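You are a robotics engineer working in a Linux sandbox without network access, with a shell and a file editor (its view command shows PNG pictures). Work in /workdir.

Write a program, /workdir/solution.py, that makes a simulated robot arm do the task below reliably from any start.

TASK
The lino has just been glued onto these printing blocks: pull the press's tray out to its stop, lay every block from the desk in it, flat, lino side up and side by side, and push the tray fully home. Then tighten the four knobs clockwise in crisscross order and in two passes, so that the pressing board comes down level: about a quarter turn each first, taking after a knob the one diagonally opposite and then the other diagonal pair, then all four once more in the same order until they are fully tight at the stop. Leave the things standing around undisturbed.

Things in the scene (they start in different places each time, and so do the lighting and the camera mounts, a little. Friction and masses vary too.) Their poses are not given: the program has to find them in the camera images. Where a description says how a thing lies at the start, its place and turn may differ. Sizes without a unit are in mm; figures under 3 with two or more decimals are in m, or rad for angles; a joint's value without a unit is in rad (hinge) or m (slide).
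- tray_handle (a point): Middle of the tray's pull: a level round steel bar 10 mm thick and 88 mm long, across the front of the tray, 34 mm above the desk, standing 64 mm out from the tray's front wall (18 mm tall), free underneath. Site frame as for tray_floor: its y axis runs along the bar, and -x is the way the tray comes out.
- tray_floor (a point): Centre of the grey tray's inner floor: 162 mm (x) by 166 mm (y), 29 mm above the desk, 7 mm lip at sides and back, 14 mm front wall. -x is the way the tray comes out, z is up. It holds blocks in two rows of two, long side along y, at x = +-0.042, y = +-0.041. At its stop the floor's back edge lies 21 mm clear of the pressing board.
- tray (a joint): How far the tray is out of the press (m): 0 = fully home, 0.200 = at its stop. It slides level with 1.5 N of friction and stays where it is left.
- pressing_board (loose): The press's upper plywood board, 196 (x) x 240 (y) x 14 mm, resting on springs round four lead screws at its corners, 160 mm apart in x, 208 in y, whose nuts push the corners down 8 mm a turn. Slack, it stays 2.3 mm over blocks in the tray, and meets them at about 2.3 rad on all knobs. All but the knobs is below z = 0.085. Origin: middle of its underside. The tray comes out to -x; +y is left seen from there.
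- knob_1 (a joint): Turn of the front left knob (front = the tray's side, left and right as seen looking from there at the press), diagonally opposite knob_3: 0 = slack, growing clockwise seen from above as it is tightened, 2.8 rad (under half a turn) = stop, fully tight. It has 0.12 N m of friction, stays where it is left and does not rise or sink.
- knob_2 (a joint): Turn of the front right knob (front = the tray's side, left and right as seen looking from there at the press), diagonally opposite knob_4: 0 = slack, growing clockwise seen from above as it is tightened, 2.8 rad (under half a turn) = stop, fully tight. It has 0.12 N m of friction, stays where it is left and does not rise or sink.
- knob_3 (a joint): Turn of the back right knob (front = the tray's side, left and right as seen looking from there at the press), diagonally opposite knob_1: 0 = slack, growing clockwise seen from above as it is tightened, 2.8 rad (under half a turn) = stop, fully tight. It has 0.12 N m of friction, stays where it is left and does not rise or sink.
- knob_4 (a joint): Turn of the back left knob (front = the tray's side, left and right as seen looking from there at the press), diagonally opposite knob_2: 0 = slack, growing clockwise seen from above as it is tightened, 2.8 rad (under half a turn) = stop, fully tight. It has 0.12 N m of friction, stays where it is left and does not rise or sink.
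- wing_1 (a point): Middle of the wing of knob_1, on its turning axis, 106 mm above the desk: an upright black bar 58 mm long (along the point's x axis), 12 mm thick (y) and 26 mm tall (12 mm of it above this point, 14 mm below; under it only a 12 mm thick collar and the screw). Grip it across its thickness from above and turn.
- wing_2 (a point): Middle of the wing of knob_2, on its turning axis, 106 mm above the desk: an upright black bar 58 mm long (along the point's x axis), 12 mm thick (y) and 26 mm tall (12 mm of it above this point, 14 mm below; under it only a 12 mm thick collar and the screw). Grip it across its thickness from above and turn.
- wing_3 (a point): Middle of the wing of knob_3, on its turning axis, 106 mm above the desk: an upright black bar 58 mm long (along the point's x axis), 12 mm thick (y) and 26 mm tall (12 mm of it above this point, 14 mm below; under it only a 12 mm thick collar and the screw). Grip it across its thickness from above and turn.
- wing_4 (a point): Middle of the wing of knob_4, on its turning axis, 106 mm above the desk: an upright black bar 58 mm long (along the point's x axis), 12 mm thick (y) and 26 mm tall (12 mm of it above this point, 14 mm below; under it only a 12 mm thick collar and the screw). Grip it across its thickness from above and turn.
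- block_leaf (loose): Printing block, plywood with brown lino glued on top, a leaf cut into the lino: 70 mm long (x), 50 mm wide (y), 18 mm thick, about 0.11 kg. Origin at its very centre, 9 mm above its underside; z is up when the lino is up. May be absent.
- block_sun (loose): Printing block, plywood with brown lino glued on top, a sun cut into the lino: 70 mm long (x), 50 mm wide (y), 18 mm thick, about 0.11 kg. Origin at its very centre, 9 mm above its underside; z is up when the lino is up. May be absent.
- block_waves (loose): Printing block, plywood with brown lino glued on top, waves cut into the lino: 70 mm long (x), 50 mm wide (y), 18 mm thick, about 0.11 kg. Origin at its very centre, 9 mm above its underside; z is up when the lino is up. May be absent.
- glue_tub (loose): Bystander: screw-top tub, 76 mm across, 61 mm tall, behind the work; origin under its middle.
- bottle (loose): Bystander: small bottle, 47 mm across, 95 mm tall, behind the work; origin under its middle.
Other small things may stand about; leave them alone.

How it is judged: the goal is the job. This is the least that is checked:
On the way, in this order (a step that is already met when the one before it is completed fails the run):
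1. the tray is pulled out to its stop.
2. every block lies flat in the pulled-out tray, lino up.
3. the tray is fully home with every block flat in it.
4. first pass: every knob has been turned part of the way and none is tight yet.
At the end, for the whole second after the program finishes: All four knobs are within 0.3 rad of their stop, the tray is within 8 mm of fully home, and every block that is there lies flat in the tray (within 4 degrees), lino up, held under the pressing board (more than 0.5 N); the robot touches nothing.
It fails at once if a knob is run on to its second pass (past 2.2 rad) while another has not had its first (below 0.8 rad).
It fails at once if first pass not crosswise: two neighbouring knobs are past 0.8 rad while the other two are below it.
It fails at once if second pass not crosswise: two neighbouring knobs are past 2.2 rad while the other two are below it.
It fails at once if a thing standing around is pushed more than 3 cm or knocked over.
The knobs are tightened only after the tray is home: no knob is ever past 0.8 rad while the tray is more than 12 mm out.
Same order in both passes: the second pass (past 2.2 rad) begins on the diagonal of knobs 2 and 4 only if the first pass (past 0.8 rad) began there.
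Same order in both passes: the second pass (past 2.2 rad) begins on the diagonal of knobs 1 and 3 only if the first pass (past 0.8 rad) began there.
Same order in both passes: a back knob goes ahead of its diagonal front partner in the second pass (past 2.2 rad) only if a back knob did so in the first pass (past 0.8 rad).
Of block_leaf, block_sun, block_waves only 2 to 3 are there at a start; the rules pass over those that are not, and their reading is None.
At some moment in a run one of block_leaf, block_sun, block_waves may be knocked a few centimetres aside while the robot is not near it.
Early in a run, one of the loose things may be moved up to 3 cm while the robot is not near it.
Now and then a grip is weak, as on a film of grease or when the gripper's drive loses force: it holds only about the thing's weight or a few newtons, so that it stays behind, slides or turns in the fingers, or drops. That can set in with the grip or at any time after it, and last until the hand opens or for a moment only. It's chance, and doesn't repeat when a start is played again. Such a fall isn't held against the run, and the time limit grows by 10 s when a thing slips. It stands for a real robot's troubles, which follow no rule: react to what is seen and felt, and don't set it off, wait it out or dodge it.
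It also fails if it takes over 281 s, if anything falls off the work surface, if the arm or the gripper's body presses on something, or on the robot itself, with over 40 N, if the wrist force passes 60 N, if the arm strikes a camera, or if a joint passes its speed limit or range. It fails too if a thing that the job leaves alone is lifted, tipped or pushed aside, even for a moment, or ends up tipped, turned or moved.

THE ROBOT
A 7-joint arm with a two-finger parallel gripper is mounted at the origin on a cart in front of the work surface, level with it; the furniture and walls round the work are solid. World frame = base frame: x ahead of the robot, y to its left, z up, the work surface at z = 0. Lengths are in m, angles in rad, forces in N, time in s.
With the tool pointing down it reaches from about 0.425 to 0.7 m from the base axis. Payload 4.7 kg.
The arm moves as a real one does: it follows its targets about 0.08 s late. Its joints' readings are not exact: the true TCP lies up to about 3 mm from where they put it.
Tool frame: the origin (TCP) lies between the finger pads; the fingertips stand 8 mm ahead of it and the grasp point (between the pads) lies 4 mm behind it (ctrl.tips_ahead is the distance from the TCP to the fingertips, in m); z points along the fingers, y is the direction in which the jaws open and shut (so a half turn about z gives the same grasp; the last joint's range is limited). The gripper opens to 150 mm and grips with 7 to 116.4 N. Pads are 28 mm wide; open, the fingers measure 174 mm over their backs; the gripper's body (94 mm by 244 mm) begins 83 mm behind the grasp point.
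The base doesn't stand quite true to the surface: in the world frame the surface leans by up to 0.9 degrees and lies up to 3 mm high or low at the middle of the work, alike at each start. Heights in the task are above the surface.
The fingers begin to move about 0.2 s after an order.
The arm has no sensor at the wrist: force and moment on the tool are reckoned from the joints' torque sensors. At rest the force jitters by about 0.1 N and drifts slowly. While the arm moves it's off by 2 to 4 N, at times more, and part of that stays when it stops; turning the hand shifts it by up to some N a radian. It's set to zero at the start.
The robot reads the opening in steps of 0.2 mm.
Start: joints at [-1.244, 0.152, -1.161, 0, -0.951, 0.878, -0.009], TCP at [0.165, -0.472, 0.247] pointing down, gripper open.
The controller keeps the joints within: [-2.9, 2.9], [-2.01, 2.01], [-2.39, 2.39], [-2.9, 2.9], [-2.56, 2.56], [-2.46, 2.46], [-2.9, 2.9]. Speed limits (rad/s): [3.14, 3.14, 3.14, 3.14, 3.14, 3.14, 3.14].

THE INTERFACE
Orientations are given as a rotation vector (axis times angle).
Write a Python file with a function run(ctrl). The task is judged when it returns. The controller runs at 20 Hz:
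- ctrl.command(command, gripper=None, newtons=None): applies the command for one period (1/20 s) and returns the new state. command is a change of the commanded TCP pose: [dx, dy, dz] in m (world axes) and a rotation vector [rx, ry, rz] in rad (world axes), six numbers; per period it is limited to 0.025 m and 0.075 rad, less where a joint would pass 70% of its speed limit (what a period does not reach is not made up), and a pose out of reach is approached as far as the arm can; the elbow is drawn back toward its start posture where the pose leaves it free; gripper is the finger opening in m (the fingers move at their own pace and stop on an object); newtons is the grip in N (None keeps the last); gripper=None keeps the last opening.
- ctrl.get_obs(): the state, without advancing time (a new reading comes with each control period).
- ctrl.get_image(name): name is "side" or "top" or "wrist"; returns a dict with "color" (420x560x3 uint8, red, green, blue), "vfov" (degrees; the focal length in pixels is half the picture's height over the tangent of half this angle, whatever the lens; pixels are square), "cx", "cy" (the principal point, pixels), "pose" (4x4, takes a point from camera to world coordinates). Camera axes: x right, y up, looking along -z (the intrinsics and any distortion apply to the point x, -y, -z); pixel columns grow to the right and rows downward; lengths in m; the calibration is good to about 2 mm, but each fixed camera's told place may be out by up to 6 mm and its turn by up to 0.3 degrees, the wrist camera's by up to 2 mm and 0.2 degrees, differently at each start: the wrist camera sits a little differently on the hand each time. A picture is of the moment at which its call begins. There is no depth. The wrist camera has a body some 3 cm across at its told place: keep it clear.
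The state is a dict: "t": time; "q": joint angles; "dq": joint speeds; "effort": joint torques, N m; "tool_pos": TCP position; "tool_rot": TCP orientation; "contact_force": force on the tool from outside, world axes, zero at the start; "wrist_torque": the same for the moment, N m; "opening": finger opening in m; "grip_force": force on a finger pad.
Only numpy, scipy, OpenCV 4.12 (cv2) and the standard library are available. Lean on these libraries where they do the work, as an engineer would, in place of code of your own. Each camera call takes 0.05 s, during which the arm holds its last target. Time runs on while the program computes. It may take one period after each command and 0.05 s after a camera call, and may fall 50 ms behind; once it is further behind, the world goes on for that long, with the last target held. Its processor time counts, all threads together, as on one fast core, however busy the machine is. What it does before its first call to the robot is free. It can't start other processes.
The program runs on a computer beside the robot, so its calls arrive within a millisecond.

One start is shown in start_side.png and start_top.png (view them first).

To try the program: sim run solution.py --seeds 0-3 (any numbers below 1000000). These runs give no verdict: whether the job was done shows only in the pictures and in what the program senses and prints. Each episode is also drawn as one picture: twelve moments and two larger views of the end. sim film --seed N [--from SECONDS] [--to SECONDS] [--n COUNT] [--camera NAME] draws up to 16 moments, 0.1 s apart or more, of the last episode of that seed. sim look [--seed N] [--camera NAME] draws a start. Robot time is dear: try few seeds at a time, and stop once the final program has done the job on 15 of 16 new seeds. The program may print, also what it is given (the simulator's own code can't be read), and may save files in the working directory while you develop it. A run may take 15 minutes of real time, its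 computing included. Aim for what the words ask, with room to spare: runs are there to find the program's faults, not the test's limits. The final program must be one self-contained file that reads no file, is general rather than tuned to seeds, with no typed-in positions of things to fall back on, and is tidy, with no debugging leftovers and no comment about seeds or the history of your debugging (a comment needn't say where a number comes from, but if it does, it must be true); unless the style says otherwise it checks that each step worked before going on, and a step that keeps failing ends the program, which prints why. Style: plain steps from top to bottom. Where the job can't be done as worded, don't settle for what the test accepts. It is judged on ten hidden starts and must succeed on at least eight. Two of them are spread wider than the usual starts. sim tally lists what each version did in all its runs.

View /workdir/start_side.png

View /workdir/start_top.png

```bash
cd /workdir; ls -la; sim --help; nproc; python3 -c "import numpy, scipy, cv2, sys; print(numpy.__version__, scipy.__version__, cv2.__version__, sys.version)"
```

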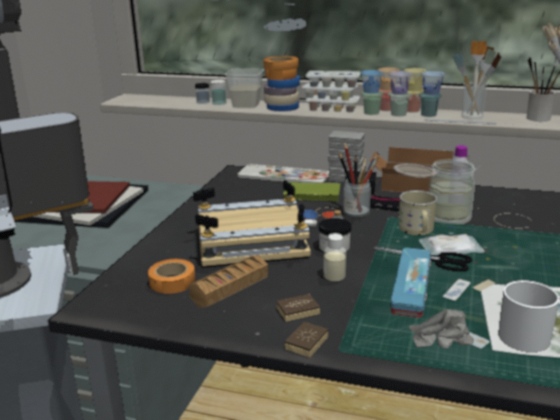

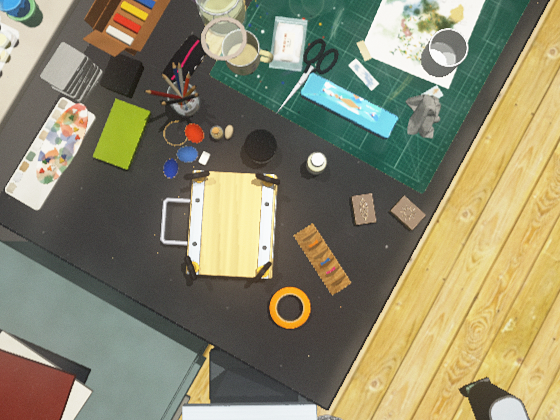

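```text
total 712
drwxr-xr-x  3 agent agent   4096 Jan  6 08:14 .
drwxr-xr-x 23 root  root    4096 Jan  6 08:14 ..
drwxr-xr-x  2 agent agent   4096 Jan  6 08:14 pics
-rw-r--r--  1 agent agent 283533 Jan  1  1970 start_side.png
-rw-r--r--  1 agent agent 428200 Jan  1  1970 start_top.png
usage: sim [-h] {run,look,film,tally} ...

positional arguments:
  {run,look,film,tally}

options:
  -h, --help            show this help message and exit
4
2.3.5 1.16.1 4.12.0 3.13.15 (main, Aug  5 2026, 12:25:43) [GCC 15.3.0]
```

```bash
cd /workdir; for c in run look film tally; do sim $c --help; done; ls pics; for s in 1 2 3 4 5 6; do sim look --seed $s --camera top; done; ls pics
```

```text
usage: sim run [-h] [--seeds SEEDS] [--film] program

positional arguments:
  program

options:
  -h, --help     show this help message and exit
  --seeds SEEDS
  --film
usage: sim look [-h] [--seed SEED] [--camera CAMERA]

options:
  -h, --help       show this help message and exit
  --seed SEED
  --camera CAMERA
usage: sim film [-h] [--seed SEED] [--from START] [--to STOP] [--n N]
                [--camera CAMERA]

options:
  -h, --help       show this help message and exit
  --seed SEED
  --from START
  --to STOP
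  --n N
  --camera CAMERA
usage: sim tally [-h] [program]

positional arguments:
  program

options:
  -h, --help  show this help message and exit
picture: /workdir/pics/look_1.png
picture: /workdir/pics/look_2.png
picture: /workdir/pics/look_3.png
picture: /workdir/pics/look_4.png
picture: /workdir/pics/look_5.png
picture: /workdir/pics/look_6.png
look_1.png
look_2.png
look_3.png
look_4.png
look_5.png
look_6.png
```

```bash
cd /workdir; python3 -c "
import cv2,numpy as np
im=[cv2.imread(f'pics/look_{i}.png') for i in range(1,7)]
print(im[0].shape)
cv2.imwrite('m.png',np.vstack([np.hstack(im[:3]),np.hstack(im[3:])]))"
```

View /workdir/m.png

```text
(420, 560, 3)
```

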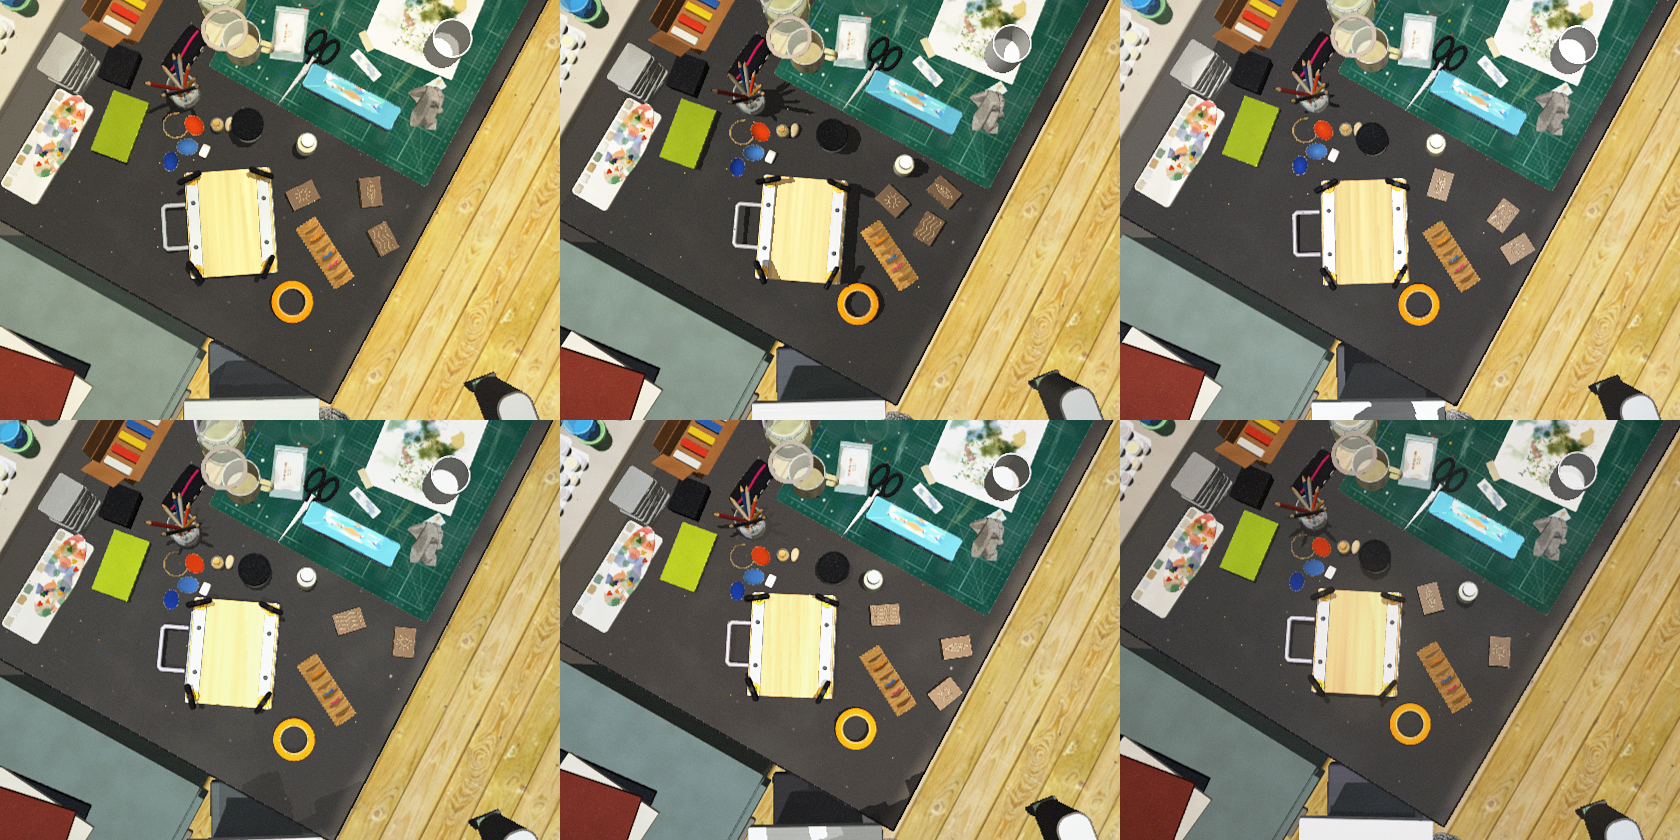

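```bash
cd /workdir; mkdir -p d; cat > p0.py <<'E'
import numpy as np, pickle, cv2
from scipy.spatial.transform import Rotation as R
def run(ctrl):
    np.set_printoptions(precision=4,suppress=True)
    o=ctrl.get_obs(); print(o); print(ctrl.tips_ahead, [a for a in dir(ctrl) if a[0]!='_'])
    d={'obs':o}
    for n in ['top','side','wrist']:
        im=ctrl.get_image(n); d[n]=im
        print(n,{k:v for k,v in im.items() if k!='color'})
    T=np.eye(4);T[:3,:3]=R.from_rotvec(o['tool_rot']).as_matrix();T[:3,3]=o['tool_pos']
    print(T);print(np.linalg.inv(T)@d['wrist']['pose'])
    pickle.dump(d,open('d/p0.pkl','wb'))
    cv2.imwrite('w.png',d['wrist']['color'][:,:,::-1])
E
time sim run p0.py --seeds 1
```

View /workdir/w.png

```text
seed 1: ran (1.45 s)
  peaks (forces smoothed over 0.04 s; joint_speed as a share of its limit): {'wrist_N': 3.94, 'joint_speed': 0.02}
  printed:
    {'t': 0.0, 'q': array([-1.2487,  0.1591, -1.1716,  0.0045, -0.9563,  0.8747, -0.0094]), 'dq': array([-0.0069, -0.0115,  0.0288,  0.0032,  0.0066,  0.0339,  0.0016]), 'effort': array([  0.1129, -28.6401,  22.8234,  -0.8651,   2.7294,   0.0842,
             0.0226]), 'tool_pos': array([ 0.163 , -0.4677,  0.2375]), 'tool_rot': array([-1.815 , -2.5472, -0.0241]), 'contact_force': array([0., 0., 0.]), 'wrist_torque': array([ 0.0043, -0.0097,  0.0029]), 'grip_force': 0.0, 'opening': 0.149974}
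    0.008 ['MotionError', 'command', 'get_image', 'get_obs', 'tips_ahead']
    top {'vfov': 39.44731951439509, 'cx': 284.71396792642355, 'cy': 203.95812122166302, 'pose': array([[-0.0193,  0.9986, -0.0484,  0.5368],
           [-0.9998, -0.0187,  0.0113, -0.0647],
           [ 0.0104,  0.0486,  0.9988,  1.3939],
           [ 0.    ,  0.    ,  0.    ,  1.    ]])}
    side {'vfov': 37.59651722895316, 'cx': 283.2042765608288, 'cy': 219.2564462049644, 'pose': array([[ 0.9776,  0.104 , -0.1828,  0.3768],
           [-0.21  ,  0.4351, -0.8755, -1.2446],
           [-0.0115,  0.8943,  0.4472,  0.6576],
           [ 0.    ,  0.    ,  0.    ,  1.    ]])}
    wrist {'vfov': 63.28846526205606, 'cx': 283.1843700258262, 'cy': 214.10575504674003, 'pose': array([[-0.9453,  0.3182,  0.0714,  0.1797],
           [-0.3261, -0.9198, -0.2184, -0.5372],
           [-0.0039, -0.2298,  0.9732,  0.4322],
           [ 0.    ,  0.    ,  0.    ,  1.    ]])}
    [[-0.3265  0.9452 -0.0023  0.163 ]
     [ 0.945   0.3264  0.0205 -0.4677]
     [ 0.0202  0.0045 -0.9998  0.2375]
     [ 0.      0.      0.      1.    ]]
    [[ 0.0004 -0.9777 -0.2101 -0.0672]
     [-1.     -0.0005  0.0006 -0.006 ]
     [-0.0007  0.2101 -0.9777 -0.1962]
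     [ 0.      0.      0.      1.    ]]
1 run

real	0m10.224s
user	0m0.048s
sys	0m0.008s
```

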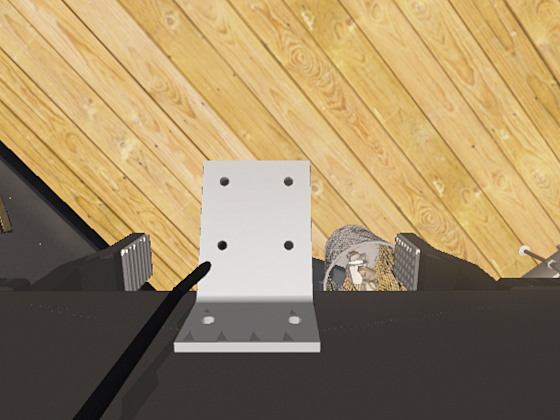

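```bash
cd /workdir; cat > p1.py <<'E'
import numpy as np, pickle, cv2, time
from scipy.spatial.transform import Rotation as R
def down(yaw): return R.from_euler('z',yaw)*R.from_matrix(np.diag([-1.,1,-1]))
def run(ctrl):
    np.set_printoptions(precision=4,suppress=True,linewidth=200)
    L=[]
    def move(p,r,v=0.25,w=1.0,g=None):
        o=ctrl.get_obs();p0=o['tool_pos'];r0=R.from_rotvec(o['tool_rot'])
        dp=np.array(p)-p0;dr=(r*r0.inv()).as_rotvec()
        n=int(max(np.linalg.norm(dp)/v,np.linalg.norm(dr)/w,0.2)*1.5*20)+1
        s=np.linspace(0,1,n+1);s=3*s*s-2*s**3
        for d in np.diff(s): o=ctrl.command(np.r_[dp*d,dr*d],gripper=g)
        for i in range(10):
            o=ctrl.command(np.zeros(6))
            if i in(1,3,5,9): print('  ',i,(o['tool_pos']-p)*1000,(R.from_rotvec(o['tool_rot'])*r.inv()).as_rotvec())
        print(o['t'],o['q'],o['contact_force'],o['wrist_torque'])
    def snap():
        d={'obs':ctrl.get_obs()}
        for n in ['wrist','top','side']: d[n]=ctrl.get_image(n)
        L.append(d)
    snap()
    move([0.42,-0.28,0.25],down(0));snap()
    move([0.50,-0.2,0.15],down(0));snap()
    move([0.43,0.04,0.25],down(0));snap()
    move([0.45,0.08,0.16],down(0),g=0.06);snap()
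    move([0.555,0.1,0.2],down(np.pi/2),g=0.012);snap()
    move([0.555,0.14,0.2],down(0));
    move([0.555,0.14,0.2],down(-np.pi/2),g=0.06);snap()
    move([0.555,0.3,0.1],down(-np.pi/2),g=0.15);snap()
    pickle.dump(L,open(f'd/p1_{int(time.time())}.pkl','wb'))
E
time sim run p1.py --seeds 1; python3 -c "
import pickle,glob,cv2,numpy as np
L=pickle.load(open(sorted(glob.glob('d/p1_*'))[-1],'rb'))
for c in ['wrist','side']:
  im=[d[c]['color'][:,:,::-1] for d in L]+[L[0]['top']['color'][:,:,::-1]]
  cv2.imwrite(c+'.png',np.vstack([np.hstack(im[i:i+3]) for i in (0,3,6)]))
"
```

View /workdir/wrist.png

View /workdir/side.png

```text
seed 1: ran (20.0 s)
  peaks (forces smoothed over 0.04 s; joint_speed as a share of its limit): {'wrist_N': 8.5, 'joint_speed': 0.33}
  printed:
       1 [ 1.2076 -2.5745  8.5416] [-0.004  -0.0165  0.0105]
       3 [ 1.3733 -3.082   8.7182] [-0.0044 -0.017   0.0098]
       5 [ 1.5752 -3.1887  8.8213] [-0.0045 -0.0175  0.0081]
       9 [ 1.675  -3.4566  8.9003] [-0.004  -0.0184  0.0055]
    2.6 [-0.6074  0.1585 -1.1265  0.0075 -0.9456  0.8937 -0.6108] [0.2767 4.8237 1.2957] [ 0.0733 -0.0692 -0.4476]
       1 [1.418  2.5013 0.2331] [ 0.0008 -0.0012  0.0072]
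       3 [ 0.7585 -0.1436  0.3741] [-0.0004 -0.0018  0.0014]
       5 [-0.0321 -2.2529  0.4702] [-0.0007 -0.0018 -0.0034]
       9 [-0.7903 -2.6313 -0.0872] [-0.0007 -0.0004 -0.0049]
    4.2 [-0.3938  0.2621 -1.2625 -0.0005 -0.8693  0.7471 -0.3889] [1.7996 4.0608 1.7513] [ 0.053  -0.0809 -0.4253]
       1 [-0.6257  3.7941 -0.8114] [-0.0007  0.0033  0.0101]
       3 [-0.3262  3.8119 -0.3057] [-0.0006  0.0023  0.0092]
       5 [-0.0566  3.528   0.0273] [-0.0006  0.0016  0.0082]
       9 [0.2557 2.6311 0.325 ] [-0.0005  0.0009  0.0057]
    6.5 [ 0.0886 -0.0296 -1.3283 -0.0005 -1.0206  0.8231  0.0828] [1.2816 3.6533 1.6245] [ 0.0218 -0.1117 -0.3645]
       1 [ 1.3492 -0.0932  1.8279] [ 0.0002 -0.0039 -0.001 ]
       3 [ 1.8666 -1.0355  1.5712] [ 0.0003 -0.0046 -0.0033]
       5 [ 1.5627 -1.4646  1.0868] [ 0.0002 -0.0037 -0.0041]
       9 [ 1.0309 -0.8261  0.0647] [-0.0001 -0.0019 -0.0026]
    7.75 [ 0.1641  0.0387 -1.4758 -0.0005 -0.9462  0.6791  0.1667] [2.7365 3.1719 4.427 ] [ 0.0931  0.0925 -0.3689]
       1 [-1.5209  0.8298 -2.1908] [-0.0002  0.0045  0.0022]
       3 [-1.0451  0.9198 -1.4051] [0.0001 0.0032 0.0024]
       5 [-0.7043  0.9786 -0.9211] [0.0002 0.0023 0.0024]
       9 [-0.3723  1.045  -0.4657] [0.0004 0.0014 0.0024]
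    10.8 [ 0.1715  0.3253 -1.0763  0.0006 -0.867   0.8742 -1.4016] [-1.9104  5.2202  1.7482] [ 0.1464  0.0021 -0.3028]
       1 [-0.0814 -0.7001  0.4729] [ 0.0004  0.0012 -0.0064]
       3 [-0.0872 -0.504   0.3685] [ 0.0003  0.0013 -0.006 ]
       5 [-0.0969 -0.3545  0.3137] [ 0.0003  0.0013 -0.0045]
       9 [-0.0946 -0.2147  0.2733] [ 0.0003  0.0013 -0.0024]
    13.85 [ 0.2382  0.3497 -1.0457  0.0006 -0.8597  0.8877  0.2407] [2.4999 3.4011 2.2245] [ 0.0331 -0.0861 -0.3799]
       1 [ 0.0116 -0.6498  0.2601] [-0.0006  0.0011  0.0014]
       3 [ 0.019  -0.6514  0.2547] [-0.0006  0.0011  0.0008]
       5 [-0.0104 -0.5174  0.2621] [-0.0007  0.0011  0.0011]
       9 [-0.0679 -0.2919  0.2557] [-0.0006  0.0011  0.0015]
    16.75 [ 0.2389  0.3497 -1.0457 -0.0004 -0.8597  0.8877  1.8081] [-1.2954 -0.5135  3.5299] [0.035  0.0019 0.1053]
       1 [ 0.7127  3.2569 -0.9502] [ 0.0027 -0.0059  0.0047]
       3 [ 1.4336  3.1141 -0.2119] [ 0.0034 -0.0071  0.0037]
       5 [ 0.7805  1.7718 -0.287 ] [ 0.0017 -0.0041  0.0022]
       9 [ 0.6804  0.3875 -0.25  ] [ 0.0008 -0.0022  0.0003]
    18.55 [ 0.4885  0.5392 -1.0346 -0.0004 -0.7585  0.807   2.059 ] [-1.1287  0.1318  2.6217] [-0.0253  0.0202  0.1194]
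seed 1 drawn, picture: /workdir/pics/film_2_1.png
1 run

real	1m29.588s
user	0m0.067s
sys	0m0.019s
```

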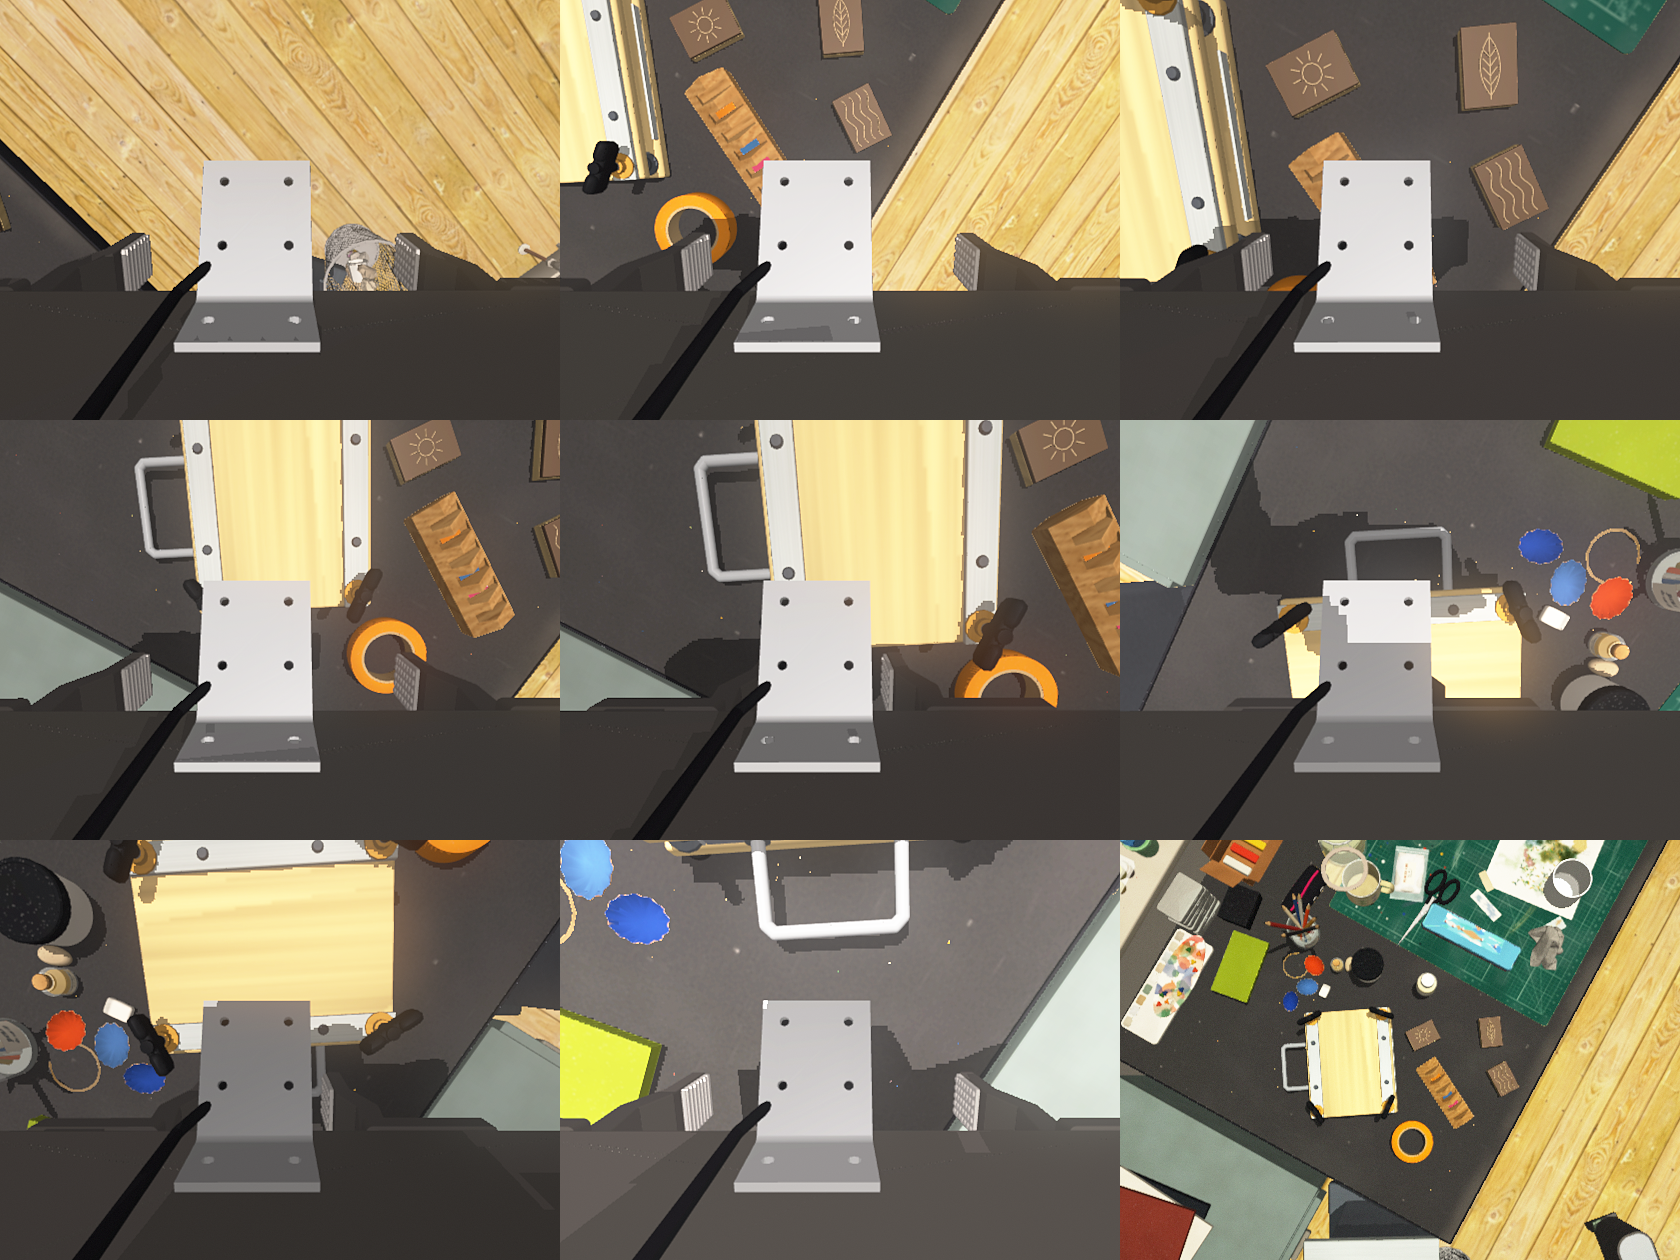

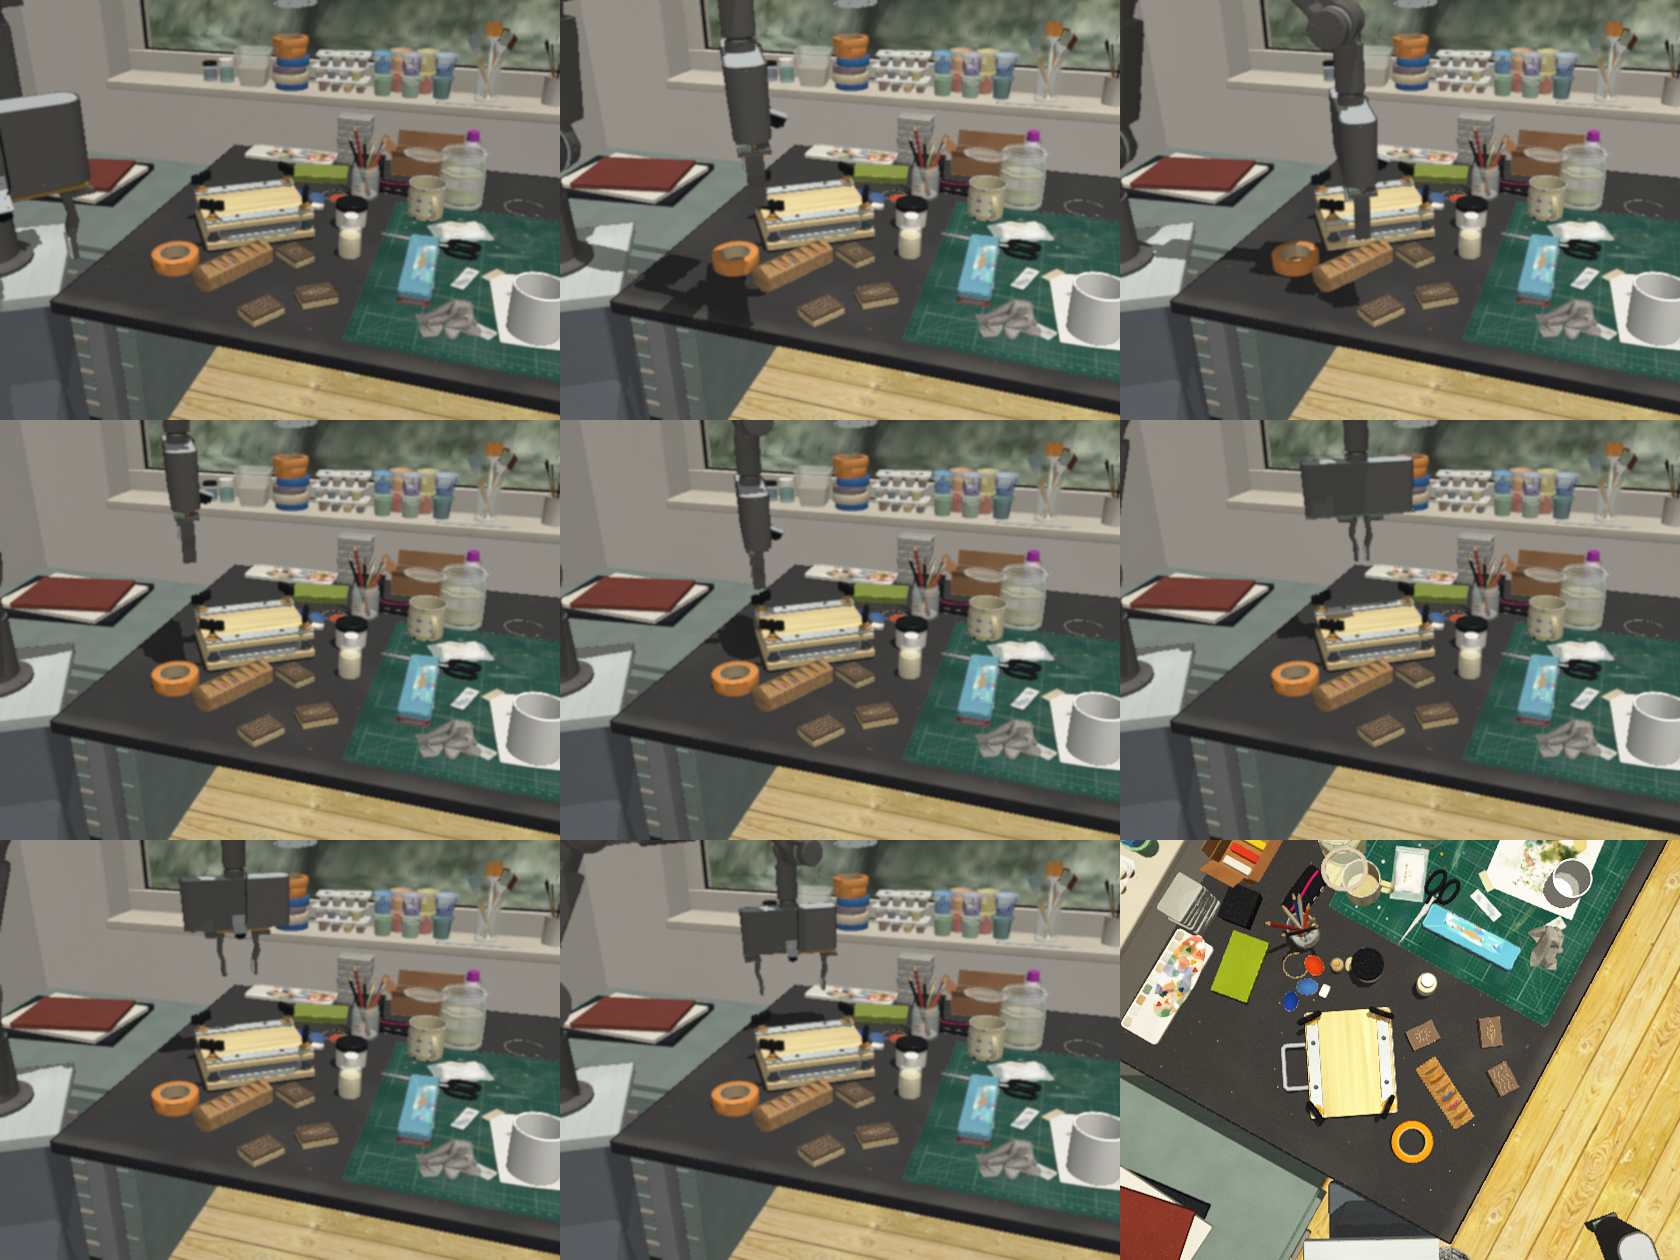

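```bash
cd /workdir; cat > u.py <<'E'
import pickle,glob,cv2,numpy as np
def proj(im,P):
    T=im['pose'];c=(np.asarray(P)-T[:3,3])@T[:3,:3];f=210/np.tan(np.radians(im['vfov']/2))
    return np.stack([im['cx']+f*c[...,0]/-c[...,2],im['cy']-f*c[...,1]/-c[...,2]],-1)
def rect(im,c,z,h=0.2,res=0.0007):
    n=int(2*h/res);a=(np.arange(n)-n/2)*res
    X,Y=np.meshgrid(c[0]-a,c[1]-a,indexing='ij')
    uv=proj(im,np.stack([X,Y,0*X+z],-1)).astype(np.float32)
    return cv2.remap(im['color'],uv[...,0],uv[...,1],cv2.INTER_LINEAR)
E
python3 -c "
from u import *
L=pickle.load(open(sorted(glob.glob('d/p1_*'))[-1],'rb'))
ims=[L[0]['top']]+[L[i]['wrist'] for i in (1,3,4,5,6)]
o=[rect(i,(0.555,0.06),0.075) for i in ims]
for k in o:
  k[::57]=(0,255,0);k[:,::57]=(0,255,0)
cv2.imwrite('m.png',np.vstack([np.hstack(o[:3]),np.hstack(o[3:])])[:,:,::-1])
a=cv2.resize(L[5]['side']['color'][20:160,170:310],None,fx=5,fy=5,interpolation=cv2.INTER_CUBIC)
b=cv2.resize(L[0]['side']['color'][150:290,180:320],None,fx=5,fy=5,interpolation=cv2.INTER_CUBIC)
cv2.imwrite('w.png',np.hstack([a,b])[:,:,::-1])
"
```

View /workdir/m.png

View /workdir/w.png

View /workdir/pics/film_2_1.png

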